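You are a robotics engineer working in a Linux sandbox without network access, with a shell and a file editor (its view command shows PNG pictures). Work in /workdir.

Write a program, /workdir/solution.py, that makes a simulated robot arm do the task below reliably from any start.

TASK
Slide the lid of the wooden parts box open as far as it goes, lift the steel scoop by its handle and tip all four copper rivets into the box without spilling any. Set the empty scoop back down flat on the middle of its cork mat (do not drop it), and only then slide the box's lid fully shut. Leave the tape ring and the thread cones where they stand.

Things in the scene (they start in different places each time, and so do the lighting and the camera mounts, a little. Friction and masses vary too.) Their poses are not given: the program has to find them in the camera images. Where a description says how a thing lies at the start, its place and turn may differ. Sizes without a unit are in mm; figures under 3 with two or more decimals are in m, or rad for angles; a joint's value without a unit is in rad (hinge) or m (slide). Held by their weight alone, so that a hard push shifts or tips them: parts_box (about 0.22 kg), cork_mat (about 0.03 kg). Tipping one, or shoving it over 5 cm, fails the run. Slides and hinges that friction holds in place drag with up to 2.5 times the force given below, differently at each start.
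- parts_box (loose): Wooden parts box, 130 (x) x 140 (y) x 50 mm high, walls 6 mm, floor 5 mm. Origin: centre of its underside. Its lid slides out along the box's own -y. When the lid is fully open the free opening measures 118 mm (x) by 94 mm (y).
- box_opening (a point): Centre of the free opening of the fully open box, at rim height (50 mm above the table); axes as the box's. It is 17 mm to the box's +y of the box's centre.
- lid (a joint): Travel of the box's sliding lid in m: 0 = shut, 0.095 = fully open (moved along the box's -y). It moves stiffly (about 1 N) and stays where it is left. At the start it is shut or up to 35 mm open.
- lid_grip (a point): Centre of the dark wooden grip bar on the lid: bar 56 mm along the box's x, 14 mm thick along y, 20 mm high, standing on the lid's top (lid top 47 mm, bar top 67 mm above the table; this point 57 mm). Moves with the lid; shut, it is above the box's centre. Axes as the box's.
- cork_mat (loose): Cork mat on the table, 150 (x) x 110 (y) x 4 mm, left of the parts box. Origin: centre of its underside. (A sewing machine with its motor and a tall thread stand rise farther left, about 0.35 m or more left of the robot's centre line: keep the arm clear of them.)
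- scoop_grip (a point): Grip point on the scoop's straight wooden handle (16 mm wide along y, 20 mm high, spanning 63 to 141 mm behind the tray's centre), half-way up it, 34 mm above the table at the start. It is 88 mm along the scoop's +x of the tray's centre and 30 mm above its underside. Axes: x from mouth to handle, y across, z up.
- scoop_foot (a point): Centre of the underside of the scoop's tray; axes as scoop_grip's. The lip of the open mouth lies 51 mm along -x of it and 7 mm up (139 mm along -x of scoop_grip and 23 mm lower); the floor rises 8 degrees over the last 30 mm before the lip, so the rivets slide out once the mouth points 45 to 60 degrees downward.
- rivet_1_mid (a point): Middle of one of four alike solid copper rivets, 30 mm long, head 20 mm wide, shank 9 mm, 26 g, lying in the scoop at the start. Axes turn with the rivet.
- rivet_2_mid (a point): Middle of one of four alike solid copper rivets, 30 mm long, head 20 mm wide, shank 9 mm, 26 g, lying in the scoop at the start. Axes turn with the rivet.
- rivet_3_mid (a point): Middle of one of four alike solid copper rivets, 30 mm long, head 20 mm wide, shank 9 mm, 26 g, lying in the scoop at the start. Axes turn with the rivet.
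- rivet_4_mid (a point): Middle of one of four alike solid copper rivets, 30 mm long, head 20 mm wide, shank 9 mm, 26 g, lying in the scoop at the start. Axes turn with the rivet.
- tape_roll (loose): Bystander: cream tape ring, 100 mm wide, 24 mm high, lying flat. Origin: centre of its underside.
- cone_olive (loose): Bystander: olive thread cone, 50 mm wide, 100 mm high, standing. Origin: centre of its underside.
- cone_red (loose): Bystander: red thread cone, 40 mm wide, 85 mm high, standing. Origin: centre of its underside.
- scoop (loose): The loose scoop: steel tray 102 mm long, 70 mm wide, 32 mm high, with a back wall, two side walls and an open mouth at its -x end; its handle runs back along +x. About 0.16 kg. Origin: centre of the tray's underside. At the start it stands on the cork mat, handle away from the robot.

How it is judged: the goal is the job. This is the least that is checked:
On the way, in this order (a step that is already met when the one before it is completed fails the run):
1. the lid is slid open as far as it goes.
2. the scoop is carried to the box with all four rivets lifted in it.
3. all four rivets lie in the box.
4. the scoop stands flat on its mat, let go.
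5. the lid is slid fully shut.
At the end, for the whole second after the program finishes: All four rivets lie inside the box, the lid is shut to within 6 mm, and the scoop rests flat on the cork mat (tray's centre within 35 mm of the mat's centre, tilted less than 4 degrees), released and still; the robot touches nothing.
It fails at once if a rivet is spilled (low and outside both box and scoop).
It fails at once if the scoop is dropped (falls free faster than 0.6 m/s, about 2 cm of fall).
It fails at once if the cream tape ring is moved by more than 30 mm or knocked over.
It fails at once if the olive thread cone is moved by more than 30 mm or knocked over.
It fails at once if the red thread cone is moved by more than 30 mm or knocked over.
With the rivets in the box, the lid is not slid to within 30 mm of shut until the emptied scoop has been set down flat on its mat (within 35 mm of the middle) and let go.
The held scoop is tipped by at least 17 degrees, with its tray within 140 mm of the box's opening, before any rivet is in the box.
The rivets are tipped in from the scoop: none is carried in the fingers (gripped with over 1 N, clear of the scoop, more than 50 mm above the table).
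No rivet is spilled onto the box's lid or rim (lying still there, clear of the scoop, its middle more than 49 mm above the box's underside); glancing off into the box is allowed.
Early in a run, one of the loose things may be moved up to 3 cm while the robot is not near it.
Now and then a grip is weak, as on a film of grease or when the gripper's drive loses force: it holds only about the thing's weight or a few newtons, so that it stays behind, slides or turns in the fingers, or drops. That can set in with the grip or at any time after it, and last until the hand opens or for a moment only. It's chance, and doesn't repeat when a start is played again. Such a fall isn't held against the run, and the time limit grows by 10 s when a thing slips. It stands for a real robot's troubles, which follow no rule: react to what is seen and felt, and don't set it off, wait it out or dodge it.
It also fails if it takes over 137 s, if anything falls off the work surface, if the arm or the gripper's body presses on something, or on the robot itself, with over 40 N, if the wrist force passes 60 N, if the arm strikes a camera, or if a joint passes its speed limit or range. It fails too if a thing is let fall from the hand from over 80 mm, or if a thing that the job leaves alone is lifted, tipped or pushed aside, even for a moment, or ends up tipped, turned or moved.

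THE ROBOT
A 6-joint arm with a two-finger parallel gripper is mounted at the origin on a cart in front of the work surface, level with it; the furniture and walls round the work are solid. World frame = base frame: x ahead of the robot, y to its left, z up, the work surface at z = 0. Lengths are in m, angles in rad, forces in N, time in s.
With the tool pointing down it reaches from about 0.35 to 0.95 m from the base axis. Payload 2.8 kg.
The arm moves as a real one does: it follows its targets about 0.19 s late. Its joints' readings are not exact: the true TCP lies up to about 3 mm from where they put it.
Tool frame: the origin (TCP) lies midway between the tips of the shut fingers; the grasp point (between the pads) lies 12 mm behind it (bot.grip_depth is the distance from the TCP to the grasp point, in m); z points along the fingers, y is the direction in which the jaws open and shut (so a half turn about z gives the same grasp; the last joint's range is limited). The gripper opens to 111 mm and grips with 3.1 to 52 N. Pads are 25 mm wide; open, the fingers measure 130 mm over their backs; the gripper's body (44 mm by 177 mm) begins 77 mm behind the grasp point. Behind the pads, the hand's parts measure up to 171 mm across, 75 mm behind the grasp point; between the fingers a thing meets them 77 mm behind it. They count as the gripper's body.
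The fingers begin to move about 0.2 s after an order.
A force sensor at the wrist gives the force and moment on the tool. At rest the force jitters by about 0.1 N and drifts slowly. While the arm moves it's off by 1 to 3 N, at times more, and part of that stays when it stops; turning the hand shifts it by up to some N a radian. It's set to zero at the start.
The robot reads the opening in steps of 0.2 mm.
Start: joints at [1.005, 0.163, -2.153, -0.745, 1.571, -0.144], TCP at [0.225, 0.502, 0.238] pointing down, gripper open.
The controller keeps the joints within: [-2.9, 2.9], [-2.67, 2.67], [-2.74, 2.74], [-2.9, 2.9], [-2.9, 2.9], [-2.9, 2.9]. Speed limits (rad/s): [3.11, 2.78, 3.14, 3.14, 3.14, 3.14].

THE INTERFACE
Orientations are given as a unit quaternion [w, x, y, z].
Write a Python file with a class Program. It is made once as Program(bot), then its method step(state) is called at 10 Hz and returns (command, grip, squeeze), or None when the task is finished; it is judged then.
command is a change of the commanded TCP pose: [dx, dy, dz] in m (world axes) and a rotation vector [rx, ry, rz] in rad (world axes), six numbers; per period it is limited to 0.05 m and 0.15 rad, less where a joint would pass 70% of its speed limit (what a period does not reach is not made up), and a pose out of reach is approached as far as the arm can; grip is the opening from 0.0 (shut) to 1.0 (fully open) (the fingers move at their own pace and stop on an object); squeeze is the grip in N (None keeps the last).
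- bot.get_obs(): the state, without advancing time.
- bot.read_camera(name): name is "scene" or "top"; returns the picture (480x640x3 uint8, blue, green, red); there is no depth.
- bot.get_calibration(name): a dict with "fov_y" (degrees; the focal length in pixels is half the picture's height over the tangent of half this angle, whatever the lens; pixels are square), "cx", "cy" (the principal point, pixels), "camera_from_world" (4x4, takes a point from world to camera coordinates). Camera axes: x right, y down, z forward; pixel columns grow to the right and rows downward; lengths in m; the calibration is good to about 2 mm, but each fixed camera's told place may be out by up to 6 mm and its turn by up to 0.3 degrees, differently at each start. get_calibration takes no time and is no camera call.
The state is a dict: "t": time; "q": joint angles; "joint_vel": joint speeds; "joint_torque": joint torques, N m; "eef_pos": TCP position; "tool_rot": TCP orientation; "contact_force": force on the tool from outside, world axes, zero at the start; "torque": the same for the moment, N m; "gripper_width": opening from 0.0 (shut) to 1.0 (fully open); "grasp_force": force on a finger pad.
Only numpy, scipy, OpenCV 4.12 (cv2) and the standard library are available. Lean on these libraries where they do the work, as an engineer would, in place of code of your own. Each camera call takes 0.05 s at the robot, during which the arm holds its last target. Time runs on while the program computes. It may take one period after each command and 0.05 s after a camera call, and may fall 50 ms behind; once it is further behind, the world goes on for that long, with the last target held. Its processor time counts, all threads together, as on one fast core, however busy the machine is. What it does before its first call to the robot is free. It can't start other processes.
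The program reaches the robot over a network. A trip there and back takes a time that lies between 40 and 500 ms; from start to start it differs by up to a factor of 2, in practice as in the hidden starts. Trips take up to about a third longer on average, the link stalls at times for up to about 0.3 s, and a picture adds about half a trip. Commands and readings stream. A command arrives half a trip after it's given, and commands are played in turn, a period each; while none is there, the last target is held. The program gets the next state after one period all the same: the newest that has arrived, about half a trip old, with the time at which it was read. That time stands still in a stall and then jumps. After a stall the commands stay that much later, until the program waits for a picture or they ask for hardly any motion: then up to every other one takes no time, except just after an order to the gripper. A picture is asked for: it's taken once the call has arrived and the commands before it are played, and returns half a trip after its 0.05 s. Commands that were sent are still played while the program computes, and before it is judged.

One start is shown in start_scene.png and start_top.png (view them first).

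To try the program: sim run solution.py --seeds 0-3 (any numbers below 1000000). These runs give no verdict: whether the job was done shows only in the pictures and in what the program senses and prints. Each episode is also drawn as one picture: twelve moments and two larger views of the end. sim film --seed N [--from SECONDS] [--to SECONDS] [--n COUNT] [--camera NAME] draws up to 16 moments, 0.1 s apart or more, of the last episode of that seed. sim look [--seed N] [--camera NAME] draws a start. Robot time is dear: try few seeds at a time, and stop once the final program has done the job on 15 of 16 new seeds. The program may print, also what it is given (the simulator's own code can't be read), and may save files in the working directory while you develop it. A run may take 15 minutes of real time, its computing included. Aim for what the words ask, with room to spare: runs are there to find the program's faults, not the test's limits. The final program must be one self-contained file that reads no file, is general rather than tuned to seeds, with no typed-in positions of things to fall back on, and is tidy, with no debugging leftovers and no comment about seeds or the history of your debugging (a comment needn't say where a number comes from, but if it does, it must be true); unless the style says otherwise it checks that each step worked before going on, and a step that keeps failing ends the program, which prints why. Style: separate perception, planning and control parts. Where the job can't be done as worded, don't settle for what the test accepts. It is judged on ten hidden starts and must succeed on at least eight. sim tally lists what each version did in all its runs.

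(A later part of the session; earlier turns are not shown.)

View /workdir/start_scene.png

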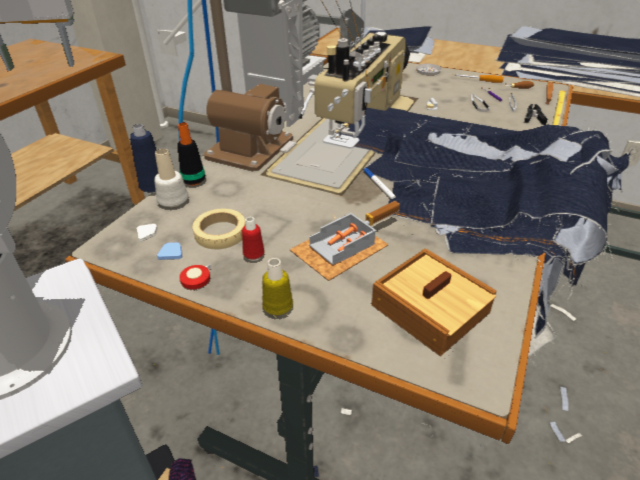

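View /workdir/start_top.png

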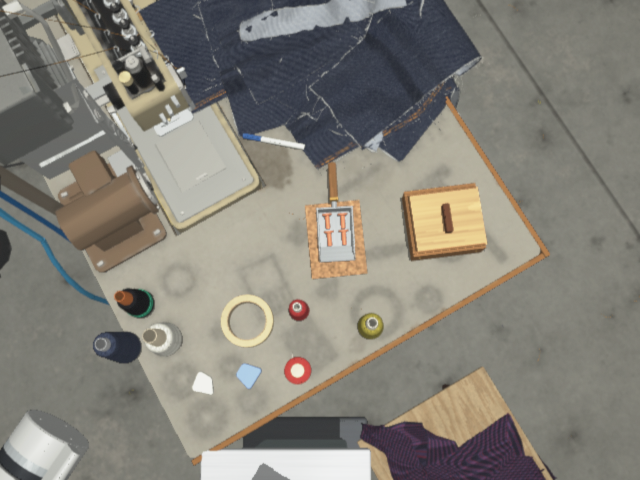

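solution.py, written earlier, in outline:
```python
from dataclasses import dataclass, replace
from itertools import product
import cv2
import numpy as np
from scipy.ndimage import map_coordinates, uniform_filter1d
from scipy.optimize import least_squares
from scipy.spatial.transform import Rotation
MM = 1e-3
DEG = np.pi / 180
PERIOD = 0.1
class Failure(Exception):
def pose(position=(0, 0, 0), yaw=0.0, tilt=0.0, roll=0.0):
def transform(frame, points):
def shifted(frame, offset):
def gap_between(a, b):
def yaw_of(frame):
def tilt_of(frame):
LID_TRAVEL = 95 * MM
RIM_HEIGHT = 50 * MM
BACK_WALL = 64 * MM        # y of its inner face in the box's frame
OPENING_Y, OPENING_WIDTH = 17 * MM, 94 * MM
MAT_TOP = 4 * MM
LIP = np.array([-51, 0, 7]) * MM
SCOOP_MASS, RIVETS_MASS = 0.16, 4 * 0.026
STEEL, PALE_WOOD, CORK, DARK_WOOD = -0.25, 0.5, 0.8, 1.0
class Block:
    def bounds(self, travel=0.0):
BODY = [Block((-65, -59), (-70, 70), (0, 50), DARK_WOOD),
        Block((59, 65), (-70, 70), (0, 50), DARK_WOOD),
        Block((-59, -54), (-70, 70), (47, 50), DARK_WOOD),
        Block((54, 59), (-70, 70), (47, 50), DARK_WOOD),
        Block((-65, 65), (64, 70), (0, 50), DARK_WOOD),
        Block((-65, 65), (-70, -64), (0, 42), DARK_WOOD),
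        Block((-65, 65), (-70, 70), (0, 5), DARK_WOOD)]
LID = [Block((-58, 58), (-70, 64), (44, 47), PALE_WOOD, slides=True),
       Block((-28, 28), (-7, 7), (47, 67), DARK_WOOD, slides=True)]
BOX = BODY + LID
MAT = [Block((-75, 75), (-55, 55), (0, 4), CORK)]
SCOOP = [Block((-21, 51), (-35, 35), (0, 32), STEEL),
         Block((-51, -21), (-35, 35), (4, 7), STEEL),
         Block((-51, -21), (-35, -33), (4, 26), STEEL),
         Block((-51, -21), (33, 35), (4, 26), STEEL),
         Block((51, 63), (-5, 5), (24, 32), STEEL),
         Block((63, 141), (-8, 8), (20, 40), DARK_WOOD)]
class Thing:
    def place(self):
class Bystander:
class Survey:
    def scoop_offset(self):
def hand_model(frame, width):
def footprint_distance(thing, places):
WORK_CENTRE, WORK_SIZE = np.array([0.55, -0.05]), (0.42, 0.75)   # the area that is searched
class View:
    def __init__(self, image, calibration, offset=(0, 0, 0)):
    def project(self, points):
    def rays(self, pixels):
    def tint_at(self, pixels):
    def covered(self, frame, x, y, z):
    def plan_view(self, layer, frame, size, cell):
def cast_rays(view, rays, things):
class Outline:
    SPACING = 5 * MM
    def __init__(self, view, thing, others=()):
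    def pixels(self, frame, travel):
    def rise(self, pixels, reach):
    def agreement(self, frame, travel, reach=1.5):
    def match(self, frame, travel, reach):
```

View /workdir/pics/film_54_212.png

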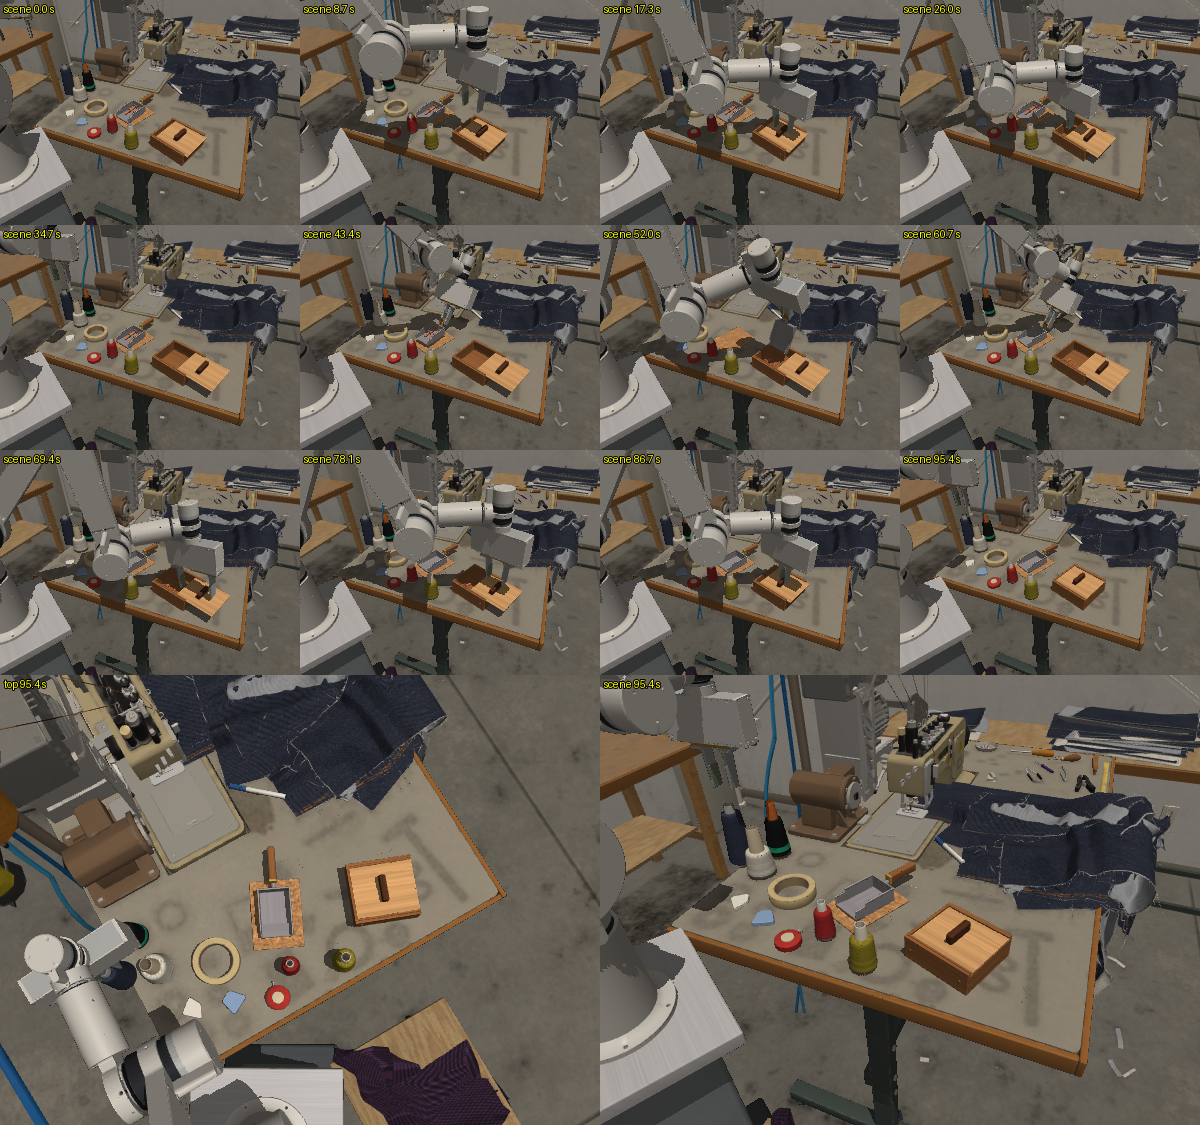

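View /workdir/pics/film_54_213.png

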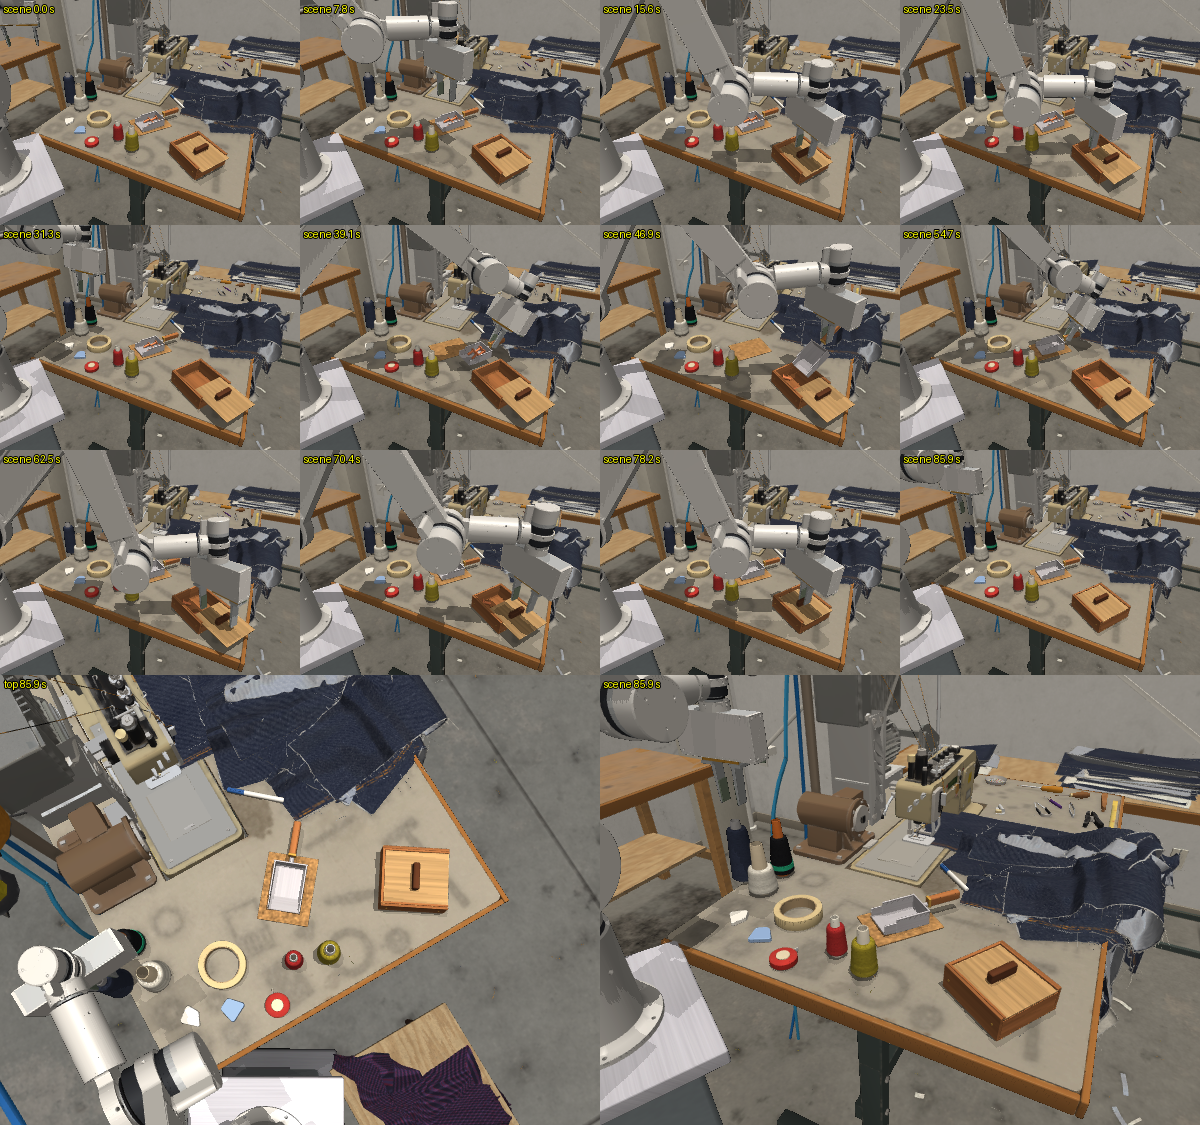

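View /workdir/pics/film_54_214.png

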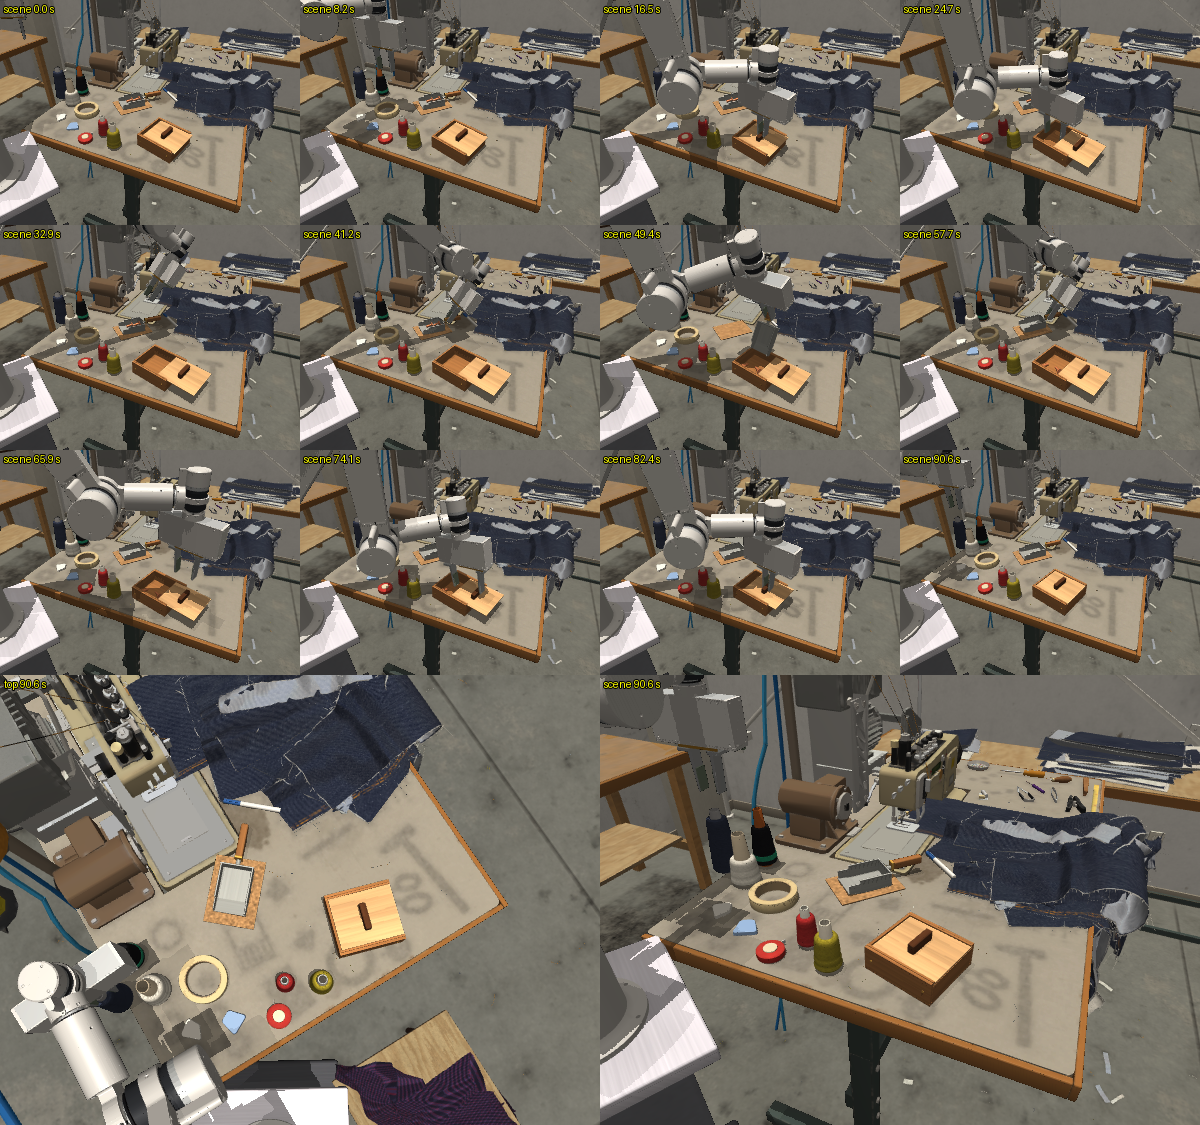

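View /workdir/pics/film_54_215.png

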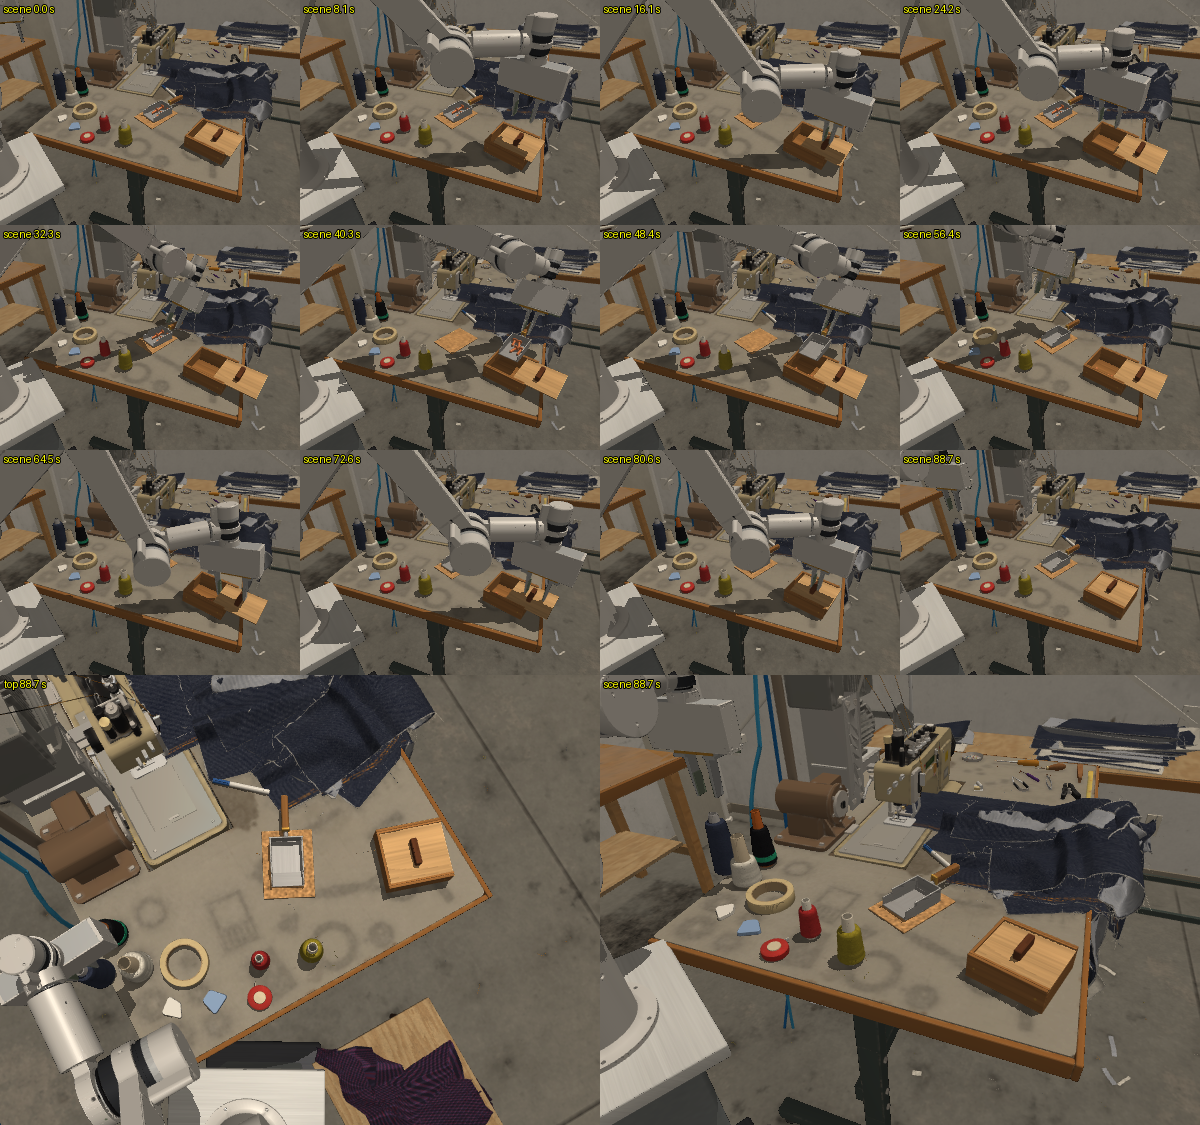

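```bash
cd /workdir && sim run solution.py --seeds 216-219
```

```text
seed 216: ran (87.92 s, 1.67 s of it while the program computed)
  peaks (forces smoothed over 0.04 s; joint_speed as a share of its limit): {'wrist_N': 24.33, 'joint_speed': 0.35}
  printed:
      6.1 s: something seems to have been moved
     85.8 s: done: the lid is -0.8 mm from shut, the empty scoop 2.3 mm from the mat's middle
seed 217: ran (47.71 s, 1.29 s of it while the program computed)
  peaks (forces smoothed over 0.04 s; joint_speed as a share of its limit): {'wrist_N': 47.1, 'joint_speed': 0.27}
  printed:
      6.3 s: something seems to have been moved
     15.1 s: the hand met something
     18.3 s: not yet: the lid does not open fully
     24.0 s: the hand met something
     27.2 s: not yet: the lid does not open fully
     33.1 s: the hand met something
     36.3 s: not yet: the lid does not open fully
     42.1 s: the hand met something
     45.4 s: not yet: the lid does not open fully
     45.4 s: stopped: the lid does not open fully
seed 218: ran (87.98 s, 1.71 s of it while the program computed)
  peaks (forces smoothed over 0.04 s; joint_speed as a share of its limit): {'wrist_N': 26.05, 'joint_speed': 0.3}
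  printed:
      6.1 s: something seems to have been moved
     85.8 s: done: the lid is -0.2 mm from shut, the empty scoop 3.2 mm from the mat's middle
seed 219: ran (87.18 s, 1.8 s of it while the program computed)
  peaks (forces smoothed over 0.04 s; joint_speed as a share of its limit): {'wrist_N': 26.06, 'joint_speed': 0.34}
  printed:
      6.0 s: something seems to have been moved
     85.0 s: done: the lid is -1.4 mm from shut, the empty scoop 0.8 mm from the mat's middle
seed 216 drawn, picture: /workdir/pics/film_58_216.png
seed 217 drawn, picture: /workdir/pics/film_58_217.png
seed 218 drawn, picture: /workdir/pics/film_58_218.png
seed 219 drawn, picture: /workdir/pics/film_58_219.png
4 run
```

View /workdir/pics/film_58_217.png

View /workdir/pics/film_58_216.png

View /workdir/pics/film_58_218.png

View /workdir/pics/film_58_219.png

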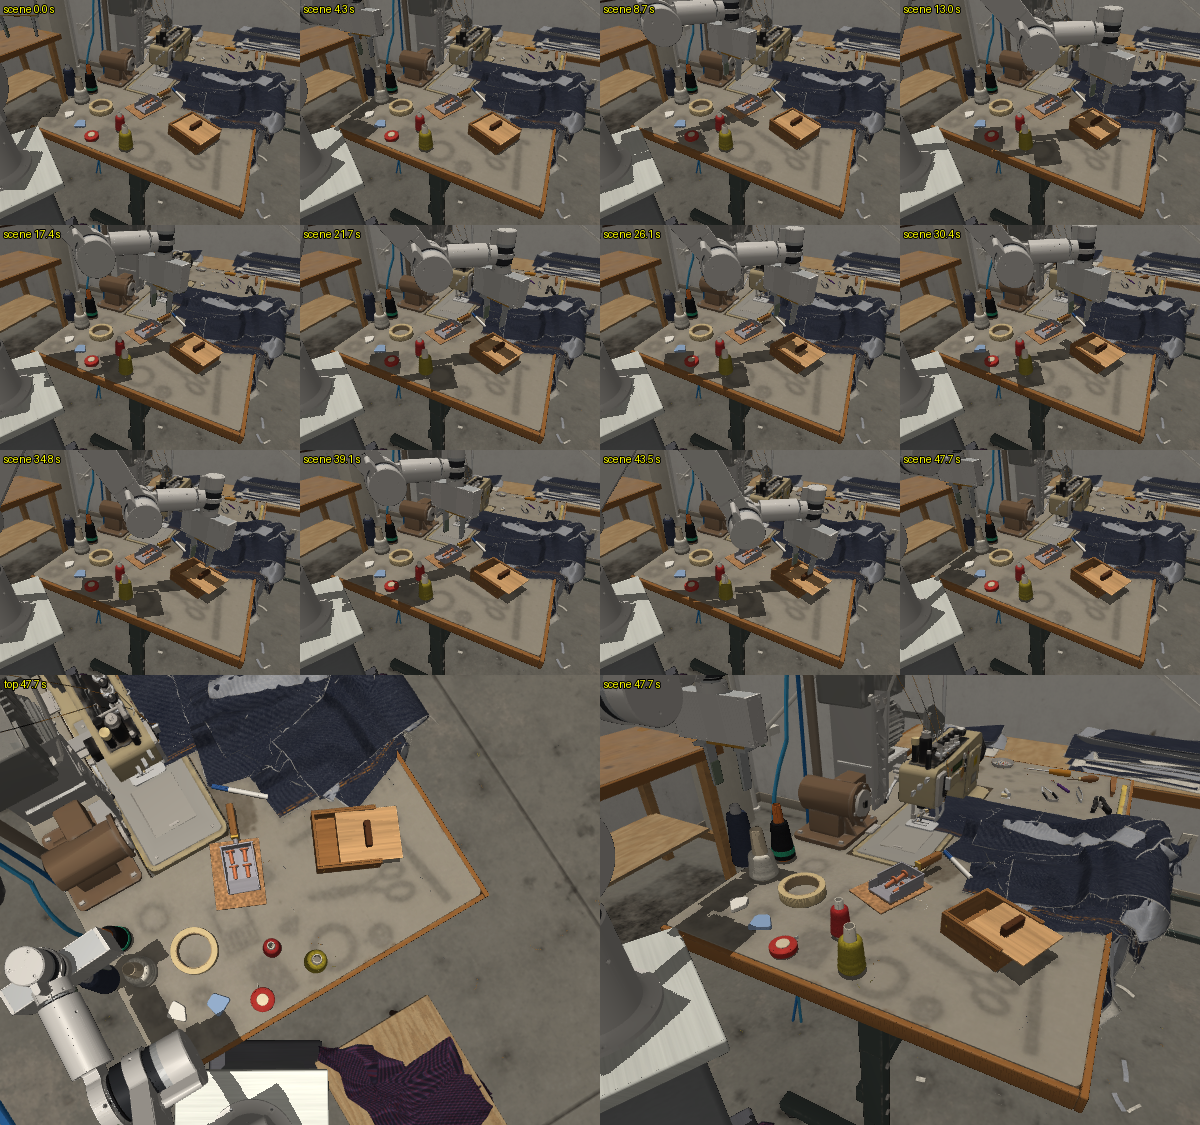

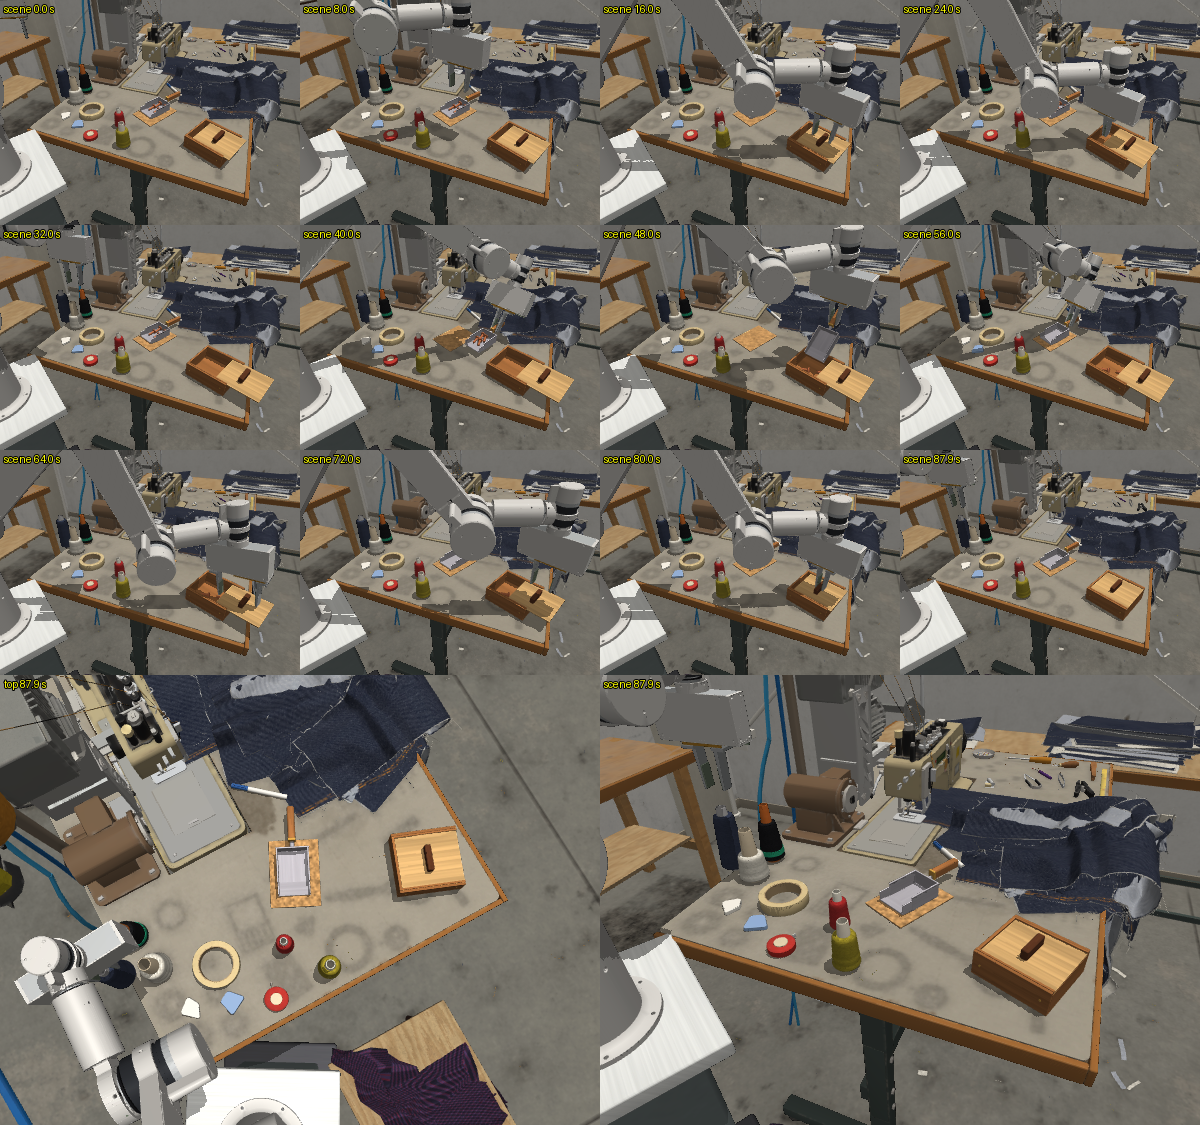

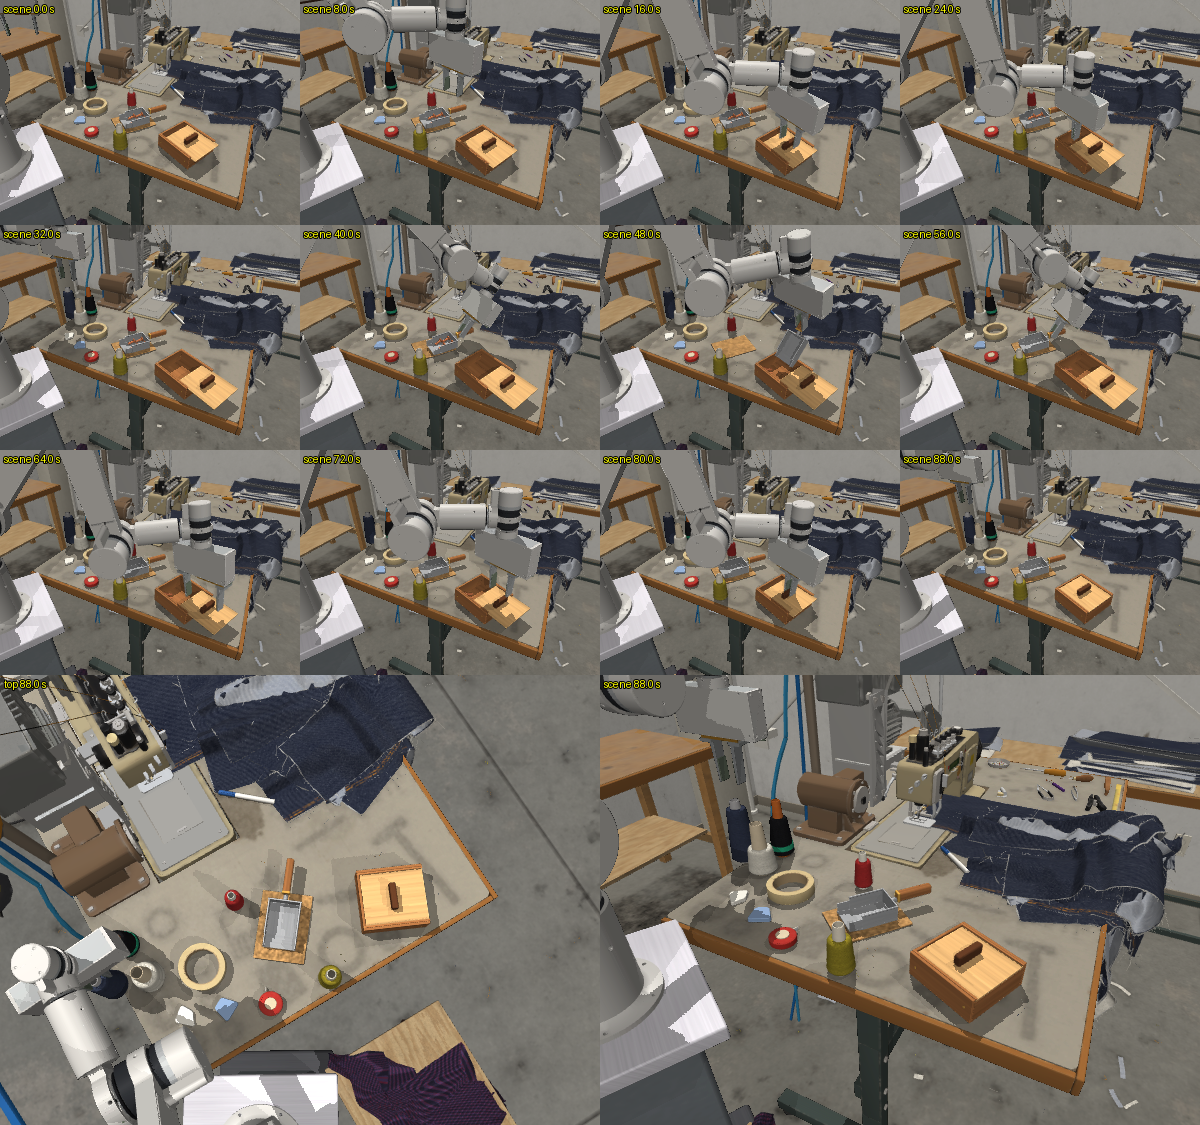

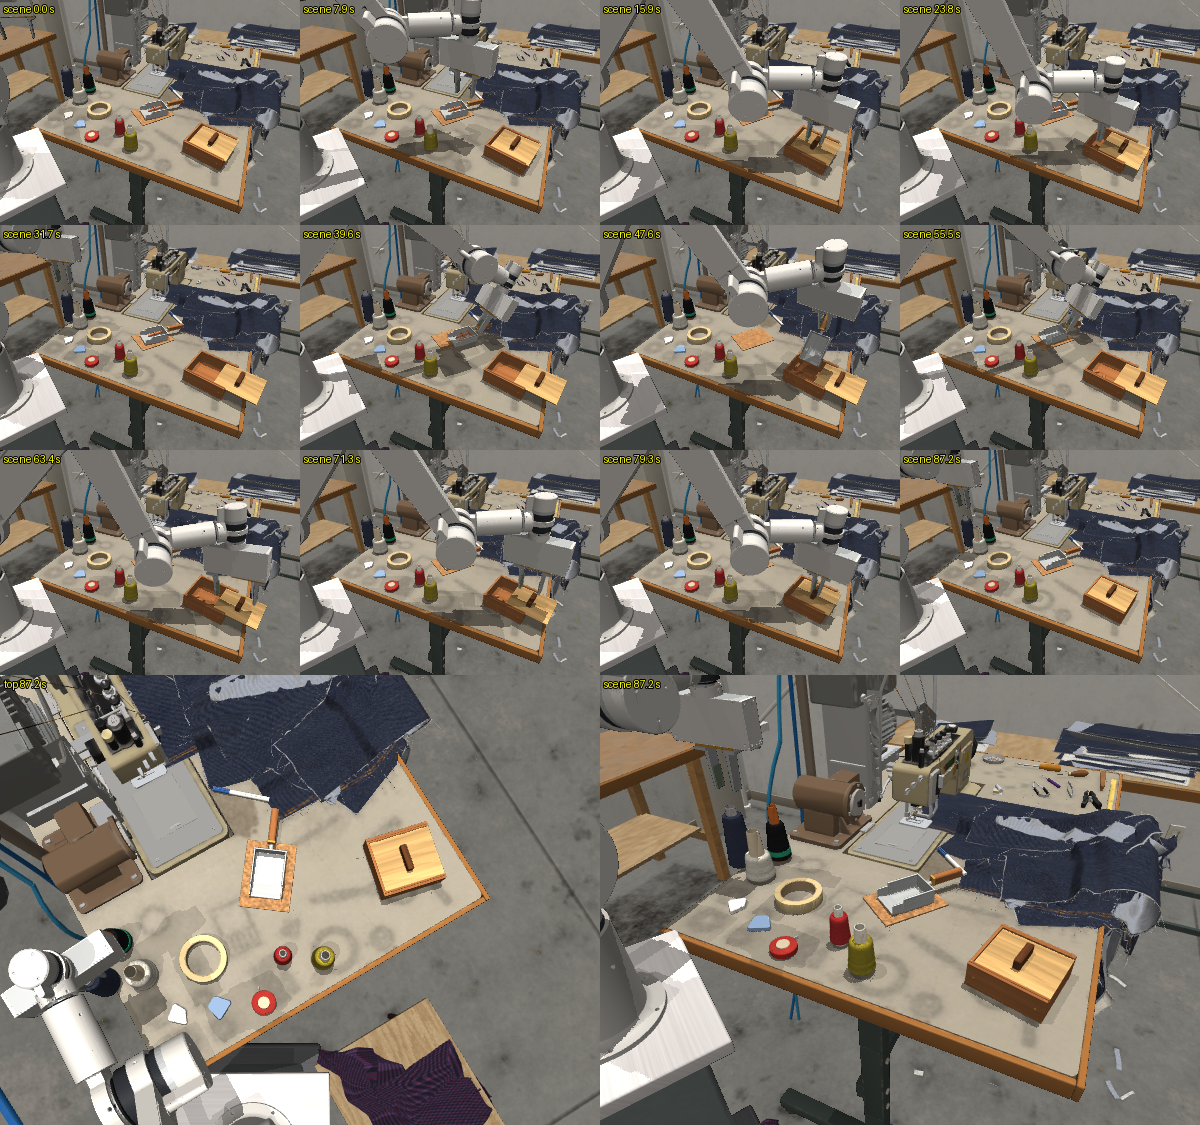

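```bash
cd /workdir && sim film --seed 217 --from 14.2 --to 16.0 --n 6 --camera scene; sim tally | tail -n 30; md5sum solution.py
```

```text
picture: /workdir/pics/part_1_217.png
versions 1-5: 19 runs
version 6, inj_b.py: 1 runs, on seeds 5; peak wrist force 14 N, highest fall 6 mm, largest shift of a thing to be left alone 0 mm
version 7, inj_c.py: 1 runs, on seeds 10; peak wrist force 15 N, highest fall 23 mm, largest shift of a thing to be left alone 0 mm
version 8, inj_d.py: 1 runs, on seeds 30; peak wrist force 17 N, highest fall 58 mm, largest shift of a thing to be left alone 0 mm
version 9, dev.py: 6 runs, on seeds 100-105; peak wrist force 23 N, highest fall 54 mm, largest shift of a thing to be left alone 22 mm
version 10, dev.py: 2 runs, on seeds 100,102; peak wrist force 32 N, highest fall 37 mm, largest shift of a thing to be left alone 0 mm
version 11, inj_e.py: 1 runs, on seeds 6; peak wrist force 19 N, highest fall 48 mm, largest shift of a thing to be left alone 0 mm
version 12, dev.py: 2 runs, on seeds 100,102; peak wrist force 24 N, highest fall 43 mm, largest shift of a thing to be left alone 0 mm
version 13, inj_e.py: 1 runs, on seeds 6; peak wrist force 26 N, highest fall 36 mm, largest shift of a thing to be left alone 0 mm
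version 14, dev.py: 2 runs, on seeds 6,102; peak wrist force 27 N, highest fall 42 mm, largest shift of a thing to be left alone 0 mm
version 15, dev.py: 2 runs, on seeds 6,102; peak wrist force 26 N, highest fall 44 mm, largest shift of a thing to be left alone 0 mm
version 16, solution.py: 4 runs, on seeds 200-203; peak wrist force 26 N, highest fall 56 mm, largest shift of a thing to be left alone 0 mm
version 17, solution.py as it stands: 16 runs, on seeds 204-219; peak wrist force 47 N, highest fall 51 mm, largest shift of a thing to be left alone 0 mm
b0ccac8dbb880054e24ca5d3c6bf68d3  solution.py
```

View /workdir/pics/part_1_217.png

```bash
cd /workdir && sim tally --help 2>&1 | head -20; sim film --seed 217 --from 41.4 --to 42.9 --n 4 --camera scene
```

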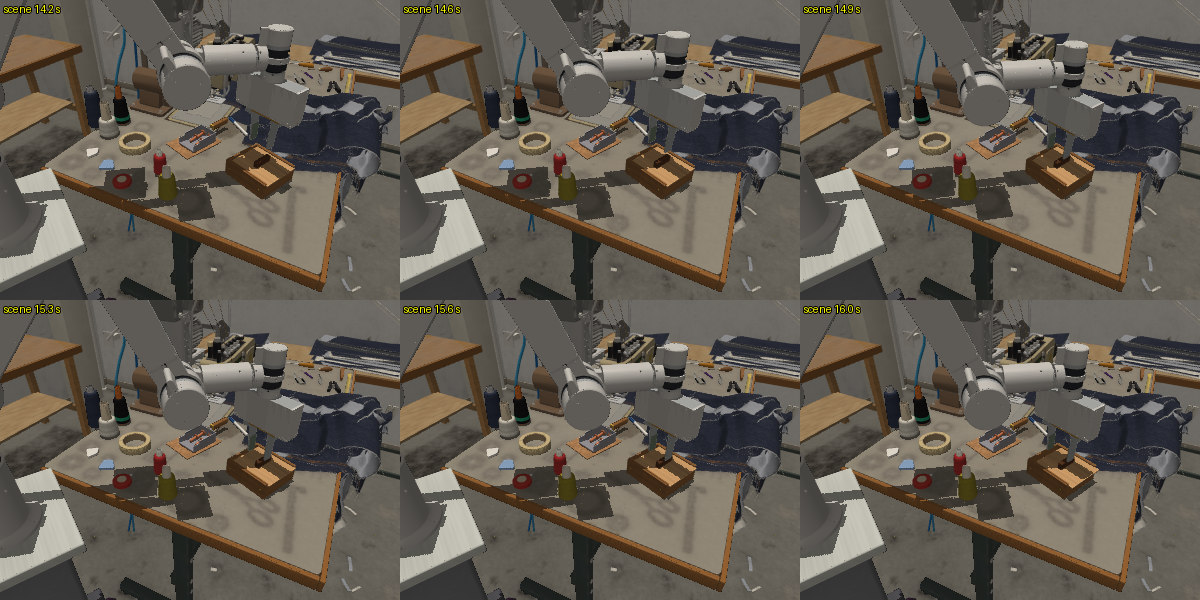

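```text
usage: sim tally [-h] [program]

positional arguments:
  program

options:
  -h, --help  show this help message and exit
picture: /workdir/pics/part_2_217.png
```

```bash
cd /workdir && cat > t9.py <<'E'
import glob,pickle,os,time,numpy as np
from solution import *
for f in sorted(glob.glob('data/r*.pkl'),key=os.path.getmtime):
    try: LOG,PICS=pickle.load(open(f,'rb'))
    except Exception as e: print(f,e); continue
    rows=[]
    for p in PICS:
        if p[1]!='top':continue
        v=View(p[2],p[3]); b=find_box(v); m=find_mat(v)
        rows.append((p[0],np.array([x.place for x in find_bystanders(v,b,m)])))
    if not rows: continue
    d=[(t,np.round(np.linalg.norm(a-rows[0][1],axis=1)*1e3).astype(int).tolist()) for t,a in rows]
    big=[x for x in d if max(x[1])>6]
    print(f,time.strftime('%H:%M',time.localtime(os.path.getmtime(f))),'end',d[-1],big)
E
python3 t9.py; ls -t pics | grep -E "_10[0-5]\.png"
```

```text
data/r67.862.pkl 08:52 end ('83.9', [0, 0, 0]) []
data/r72.549.pkl 09:02 end ('76.3', [0, 0, 0]) []
data/r78.839.pkl 09:02 end ('85.2', [0, 0, 0]) []
data/r77.076.pkl 09:02 end ('84.3', [0, 0, 0]) []
data/r76.062.pkl 09:03 end ('115.4', [0, 0, 0]) []
data/r72.396.pkl 09:09 end ('100.1', [0, 0, 3]) []
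data/r76.576.pkl 09:11 end ('42.3', [0, 0, 0]) []
data/r89.525.pkl 09:14 end ('86.4', [0, 0, 0]) []
data/r90.851.pkl 09:17 end ('82.5', [0, 0, 0]) []
data/r87.472.pkl 09:21 end ('71.1', [0, 0, 3]) []
data/r106.048.pkl 09:21 end ('79.9', [0, 0, 0]) []
data/r68.576.pkl 09:21 end ('78.4', [0, 0, 0]) []
data/r45.477.pkl 09:23 end ('75.7', [0, 0, 0]) []
data/r53.797.pkl 09:40 end ('81.4', [0, 0, 0]) []
data/r48.155.pkl 10:00 end ('89.1', [0, 0, 0]) []
data/r104.859.pkl 10:00 end ('96.1', [0, 0, 0]) []
film_38_102.png
film_36_102.png
film_33_102.png
film_33_100.png
film_30_102.png
film_30_100.png
film_28_105.png
film_28_104.png
film_28_103.png
film_28_102.png
film_28_101.png
```

View /workdir/pics/film_28_102.png

View /workdir/pics/part_2_217.png

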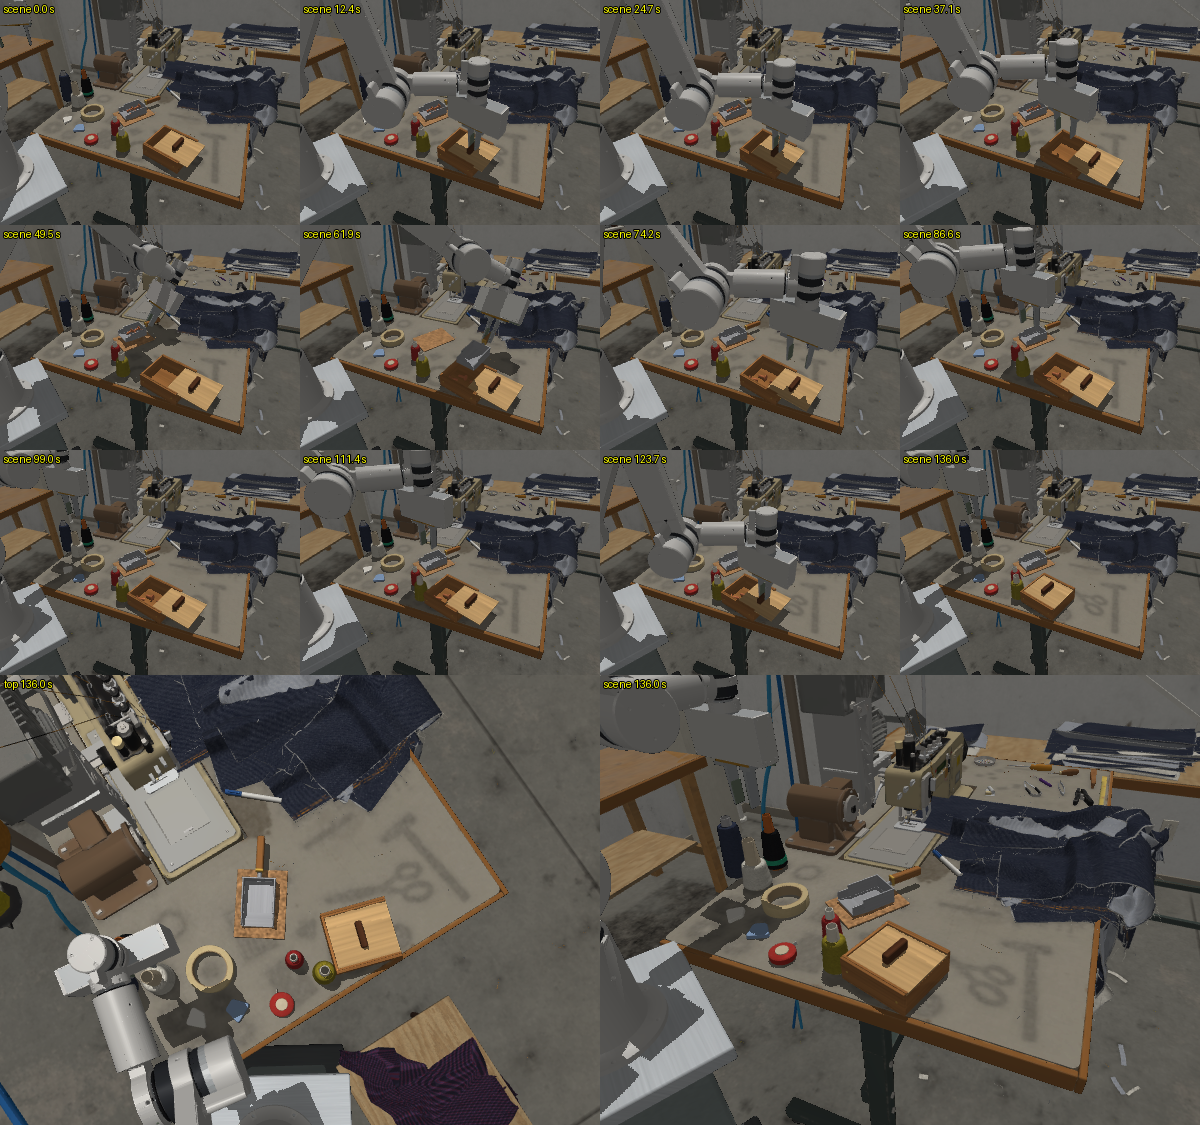

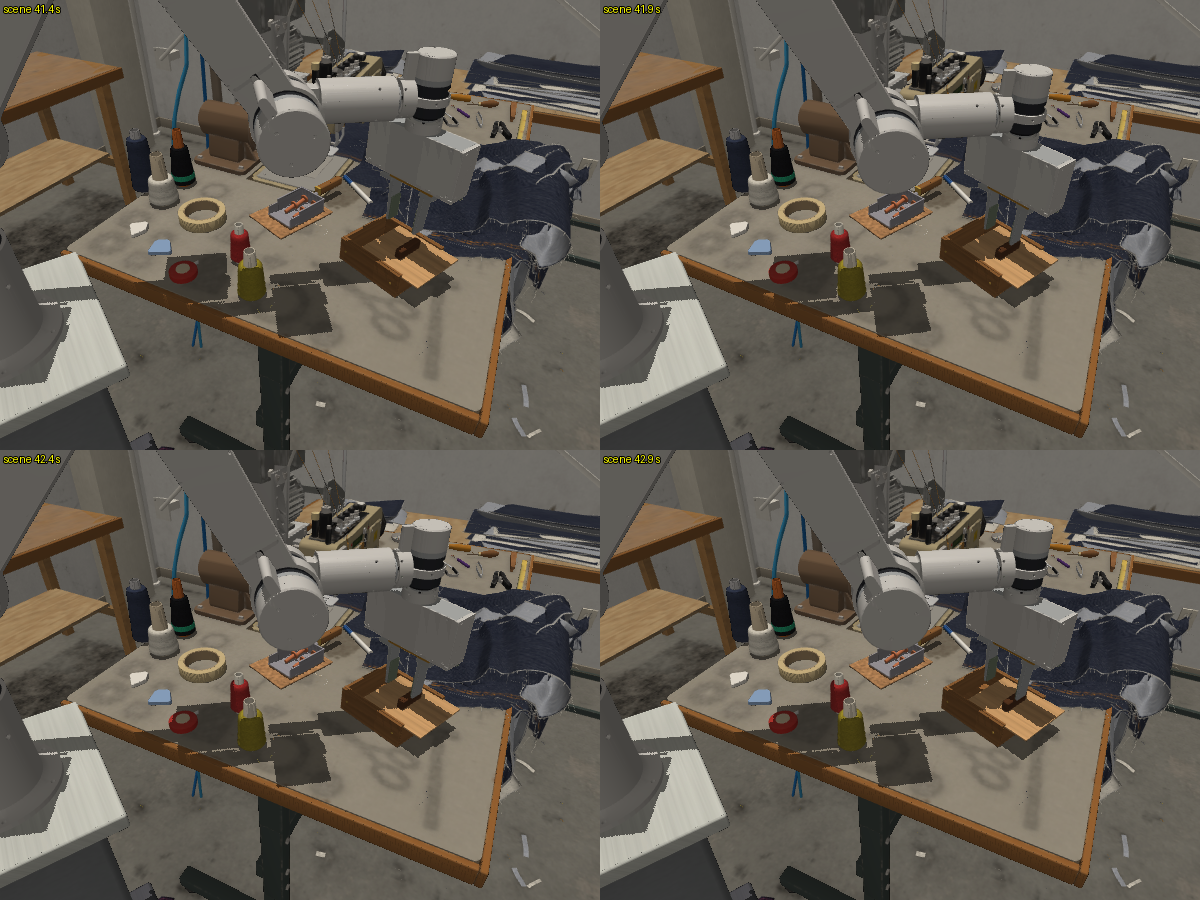

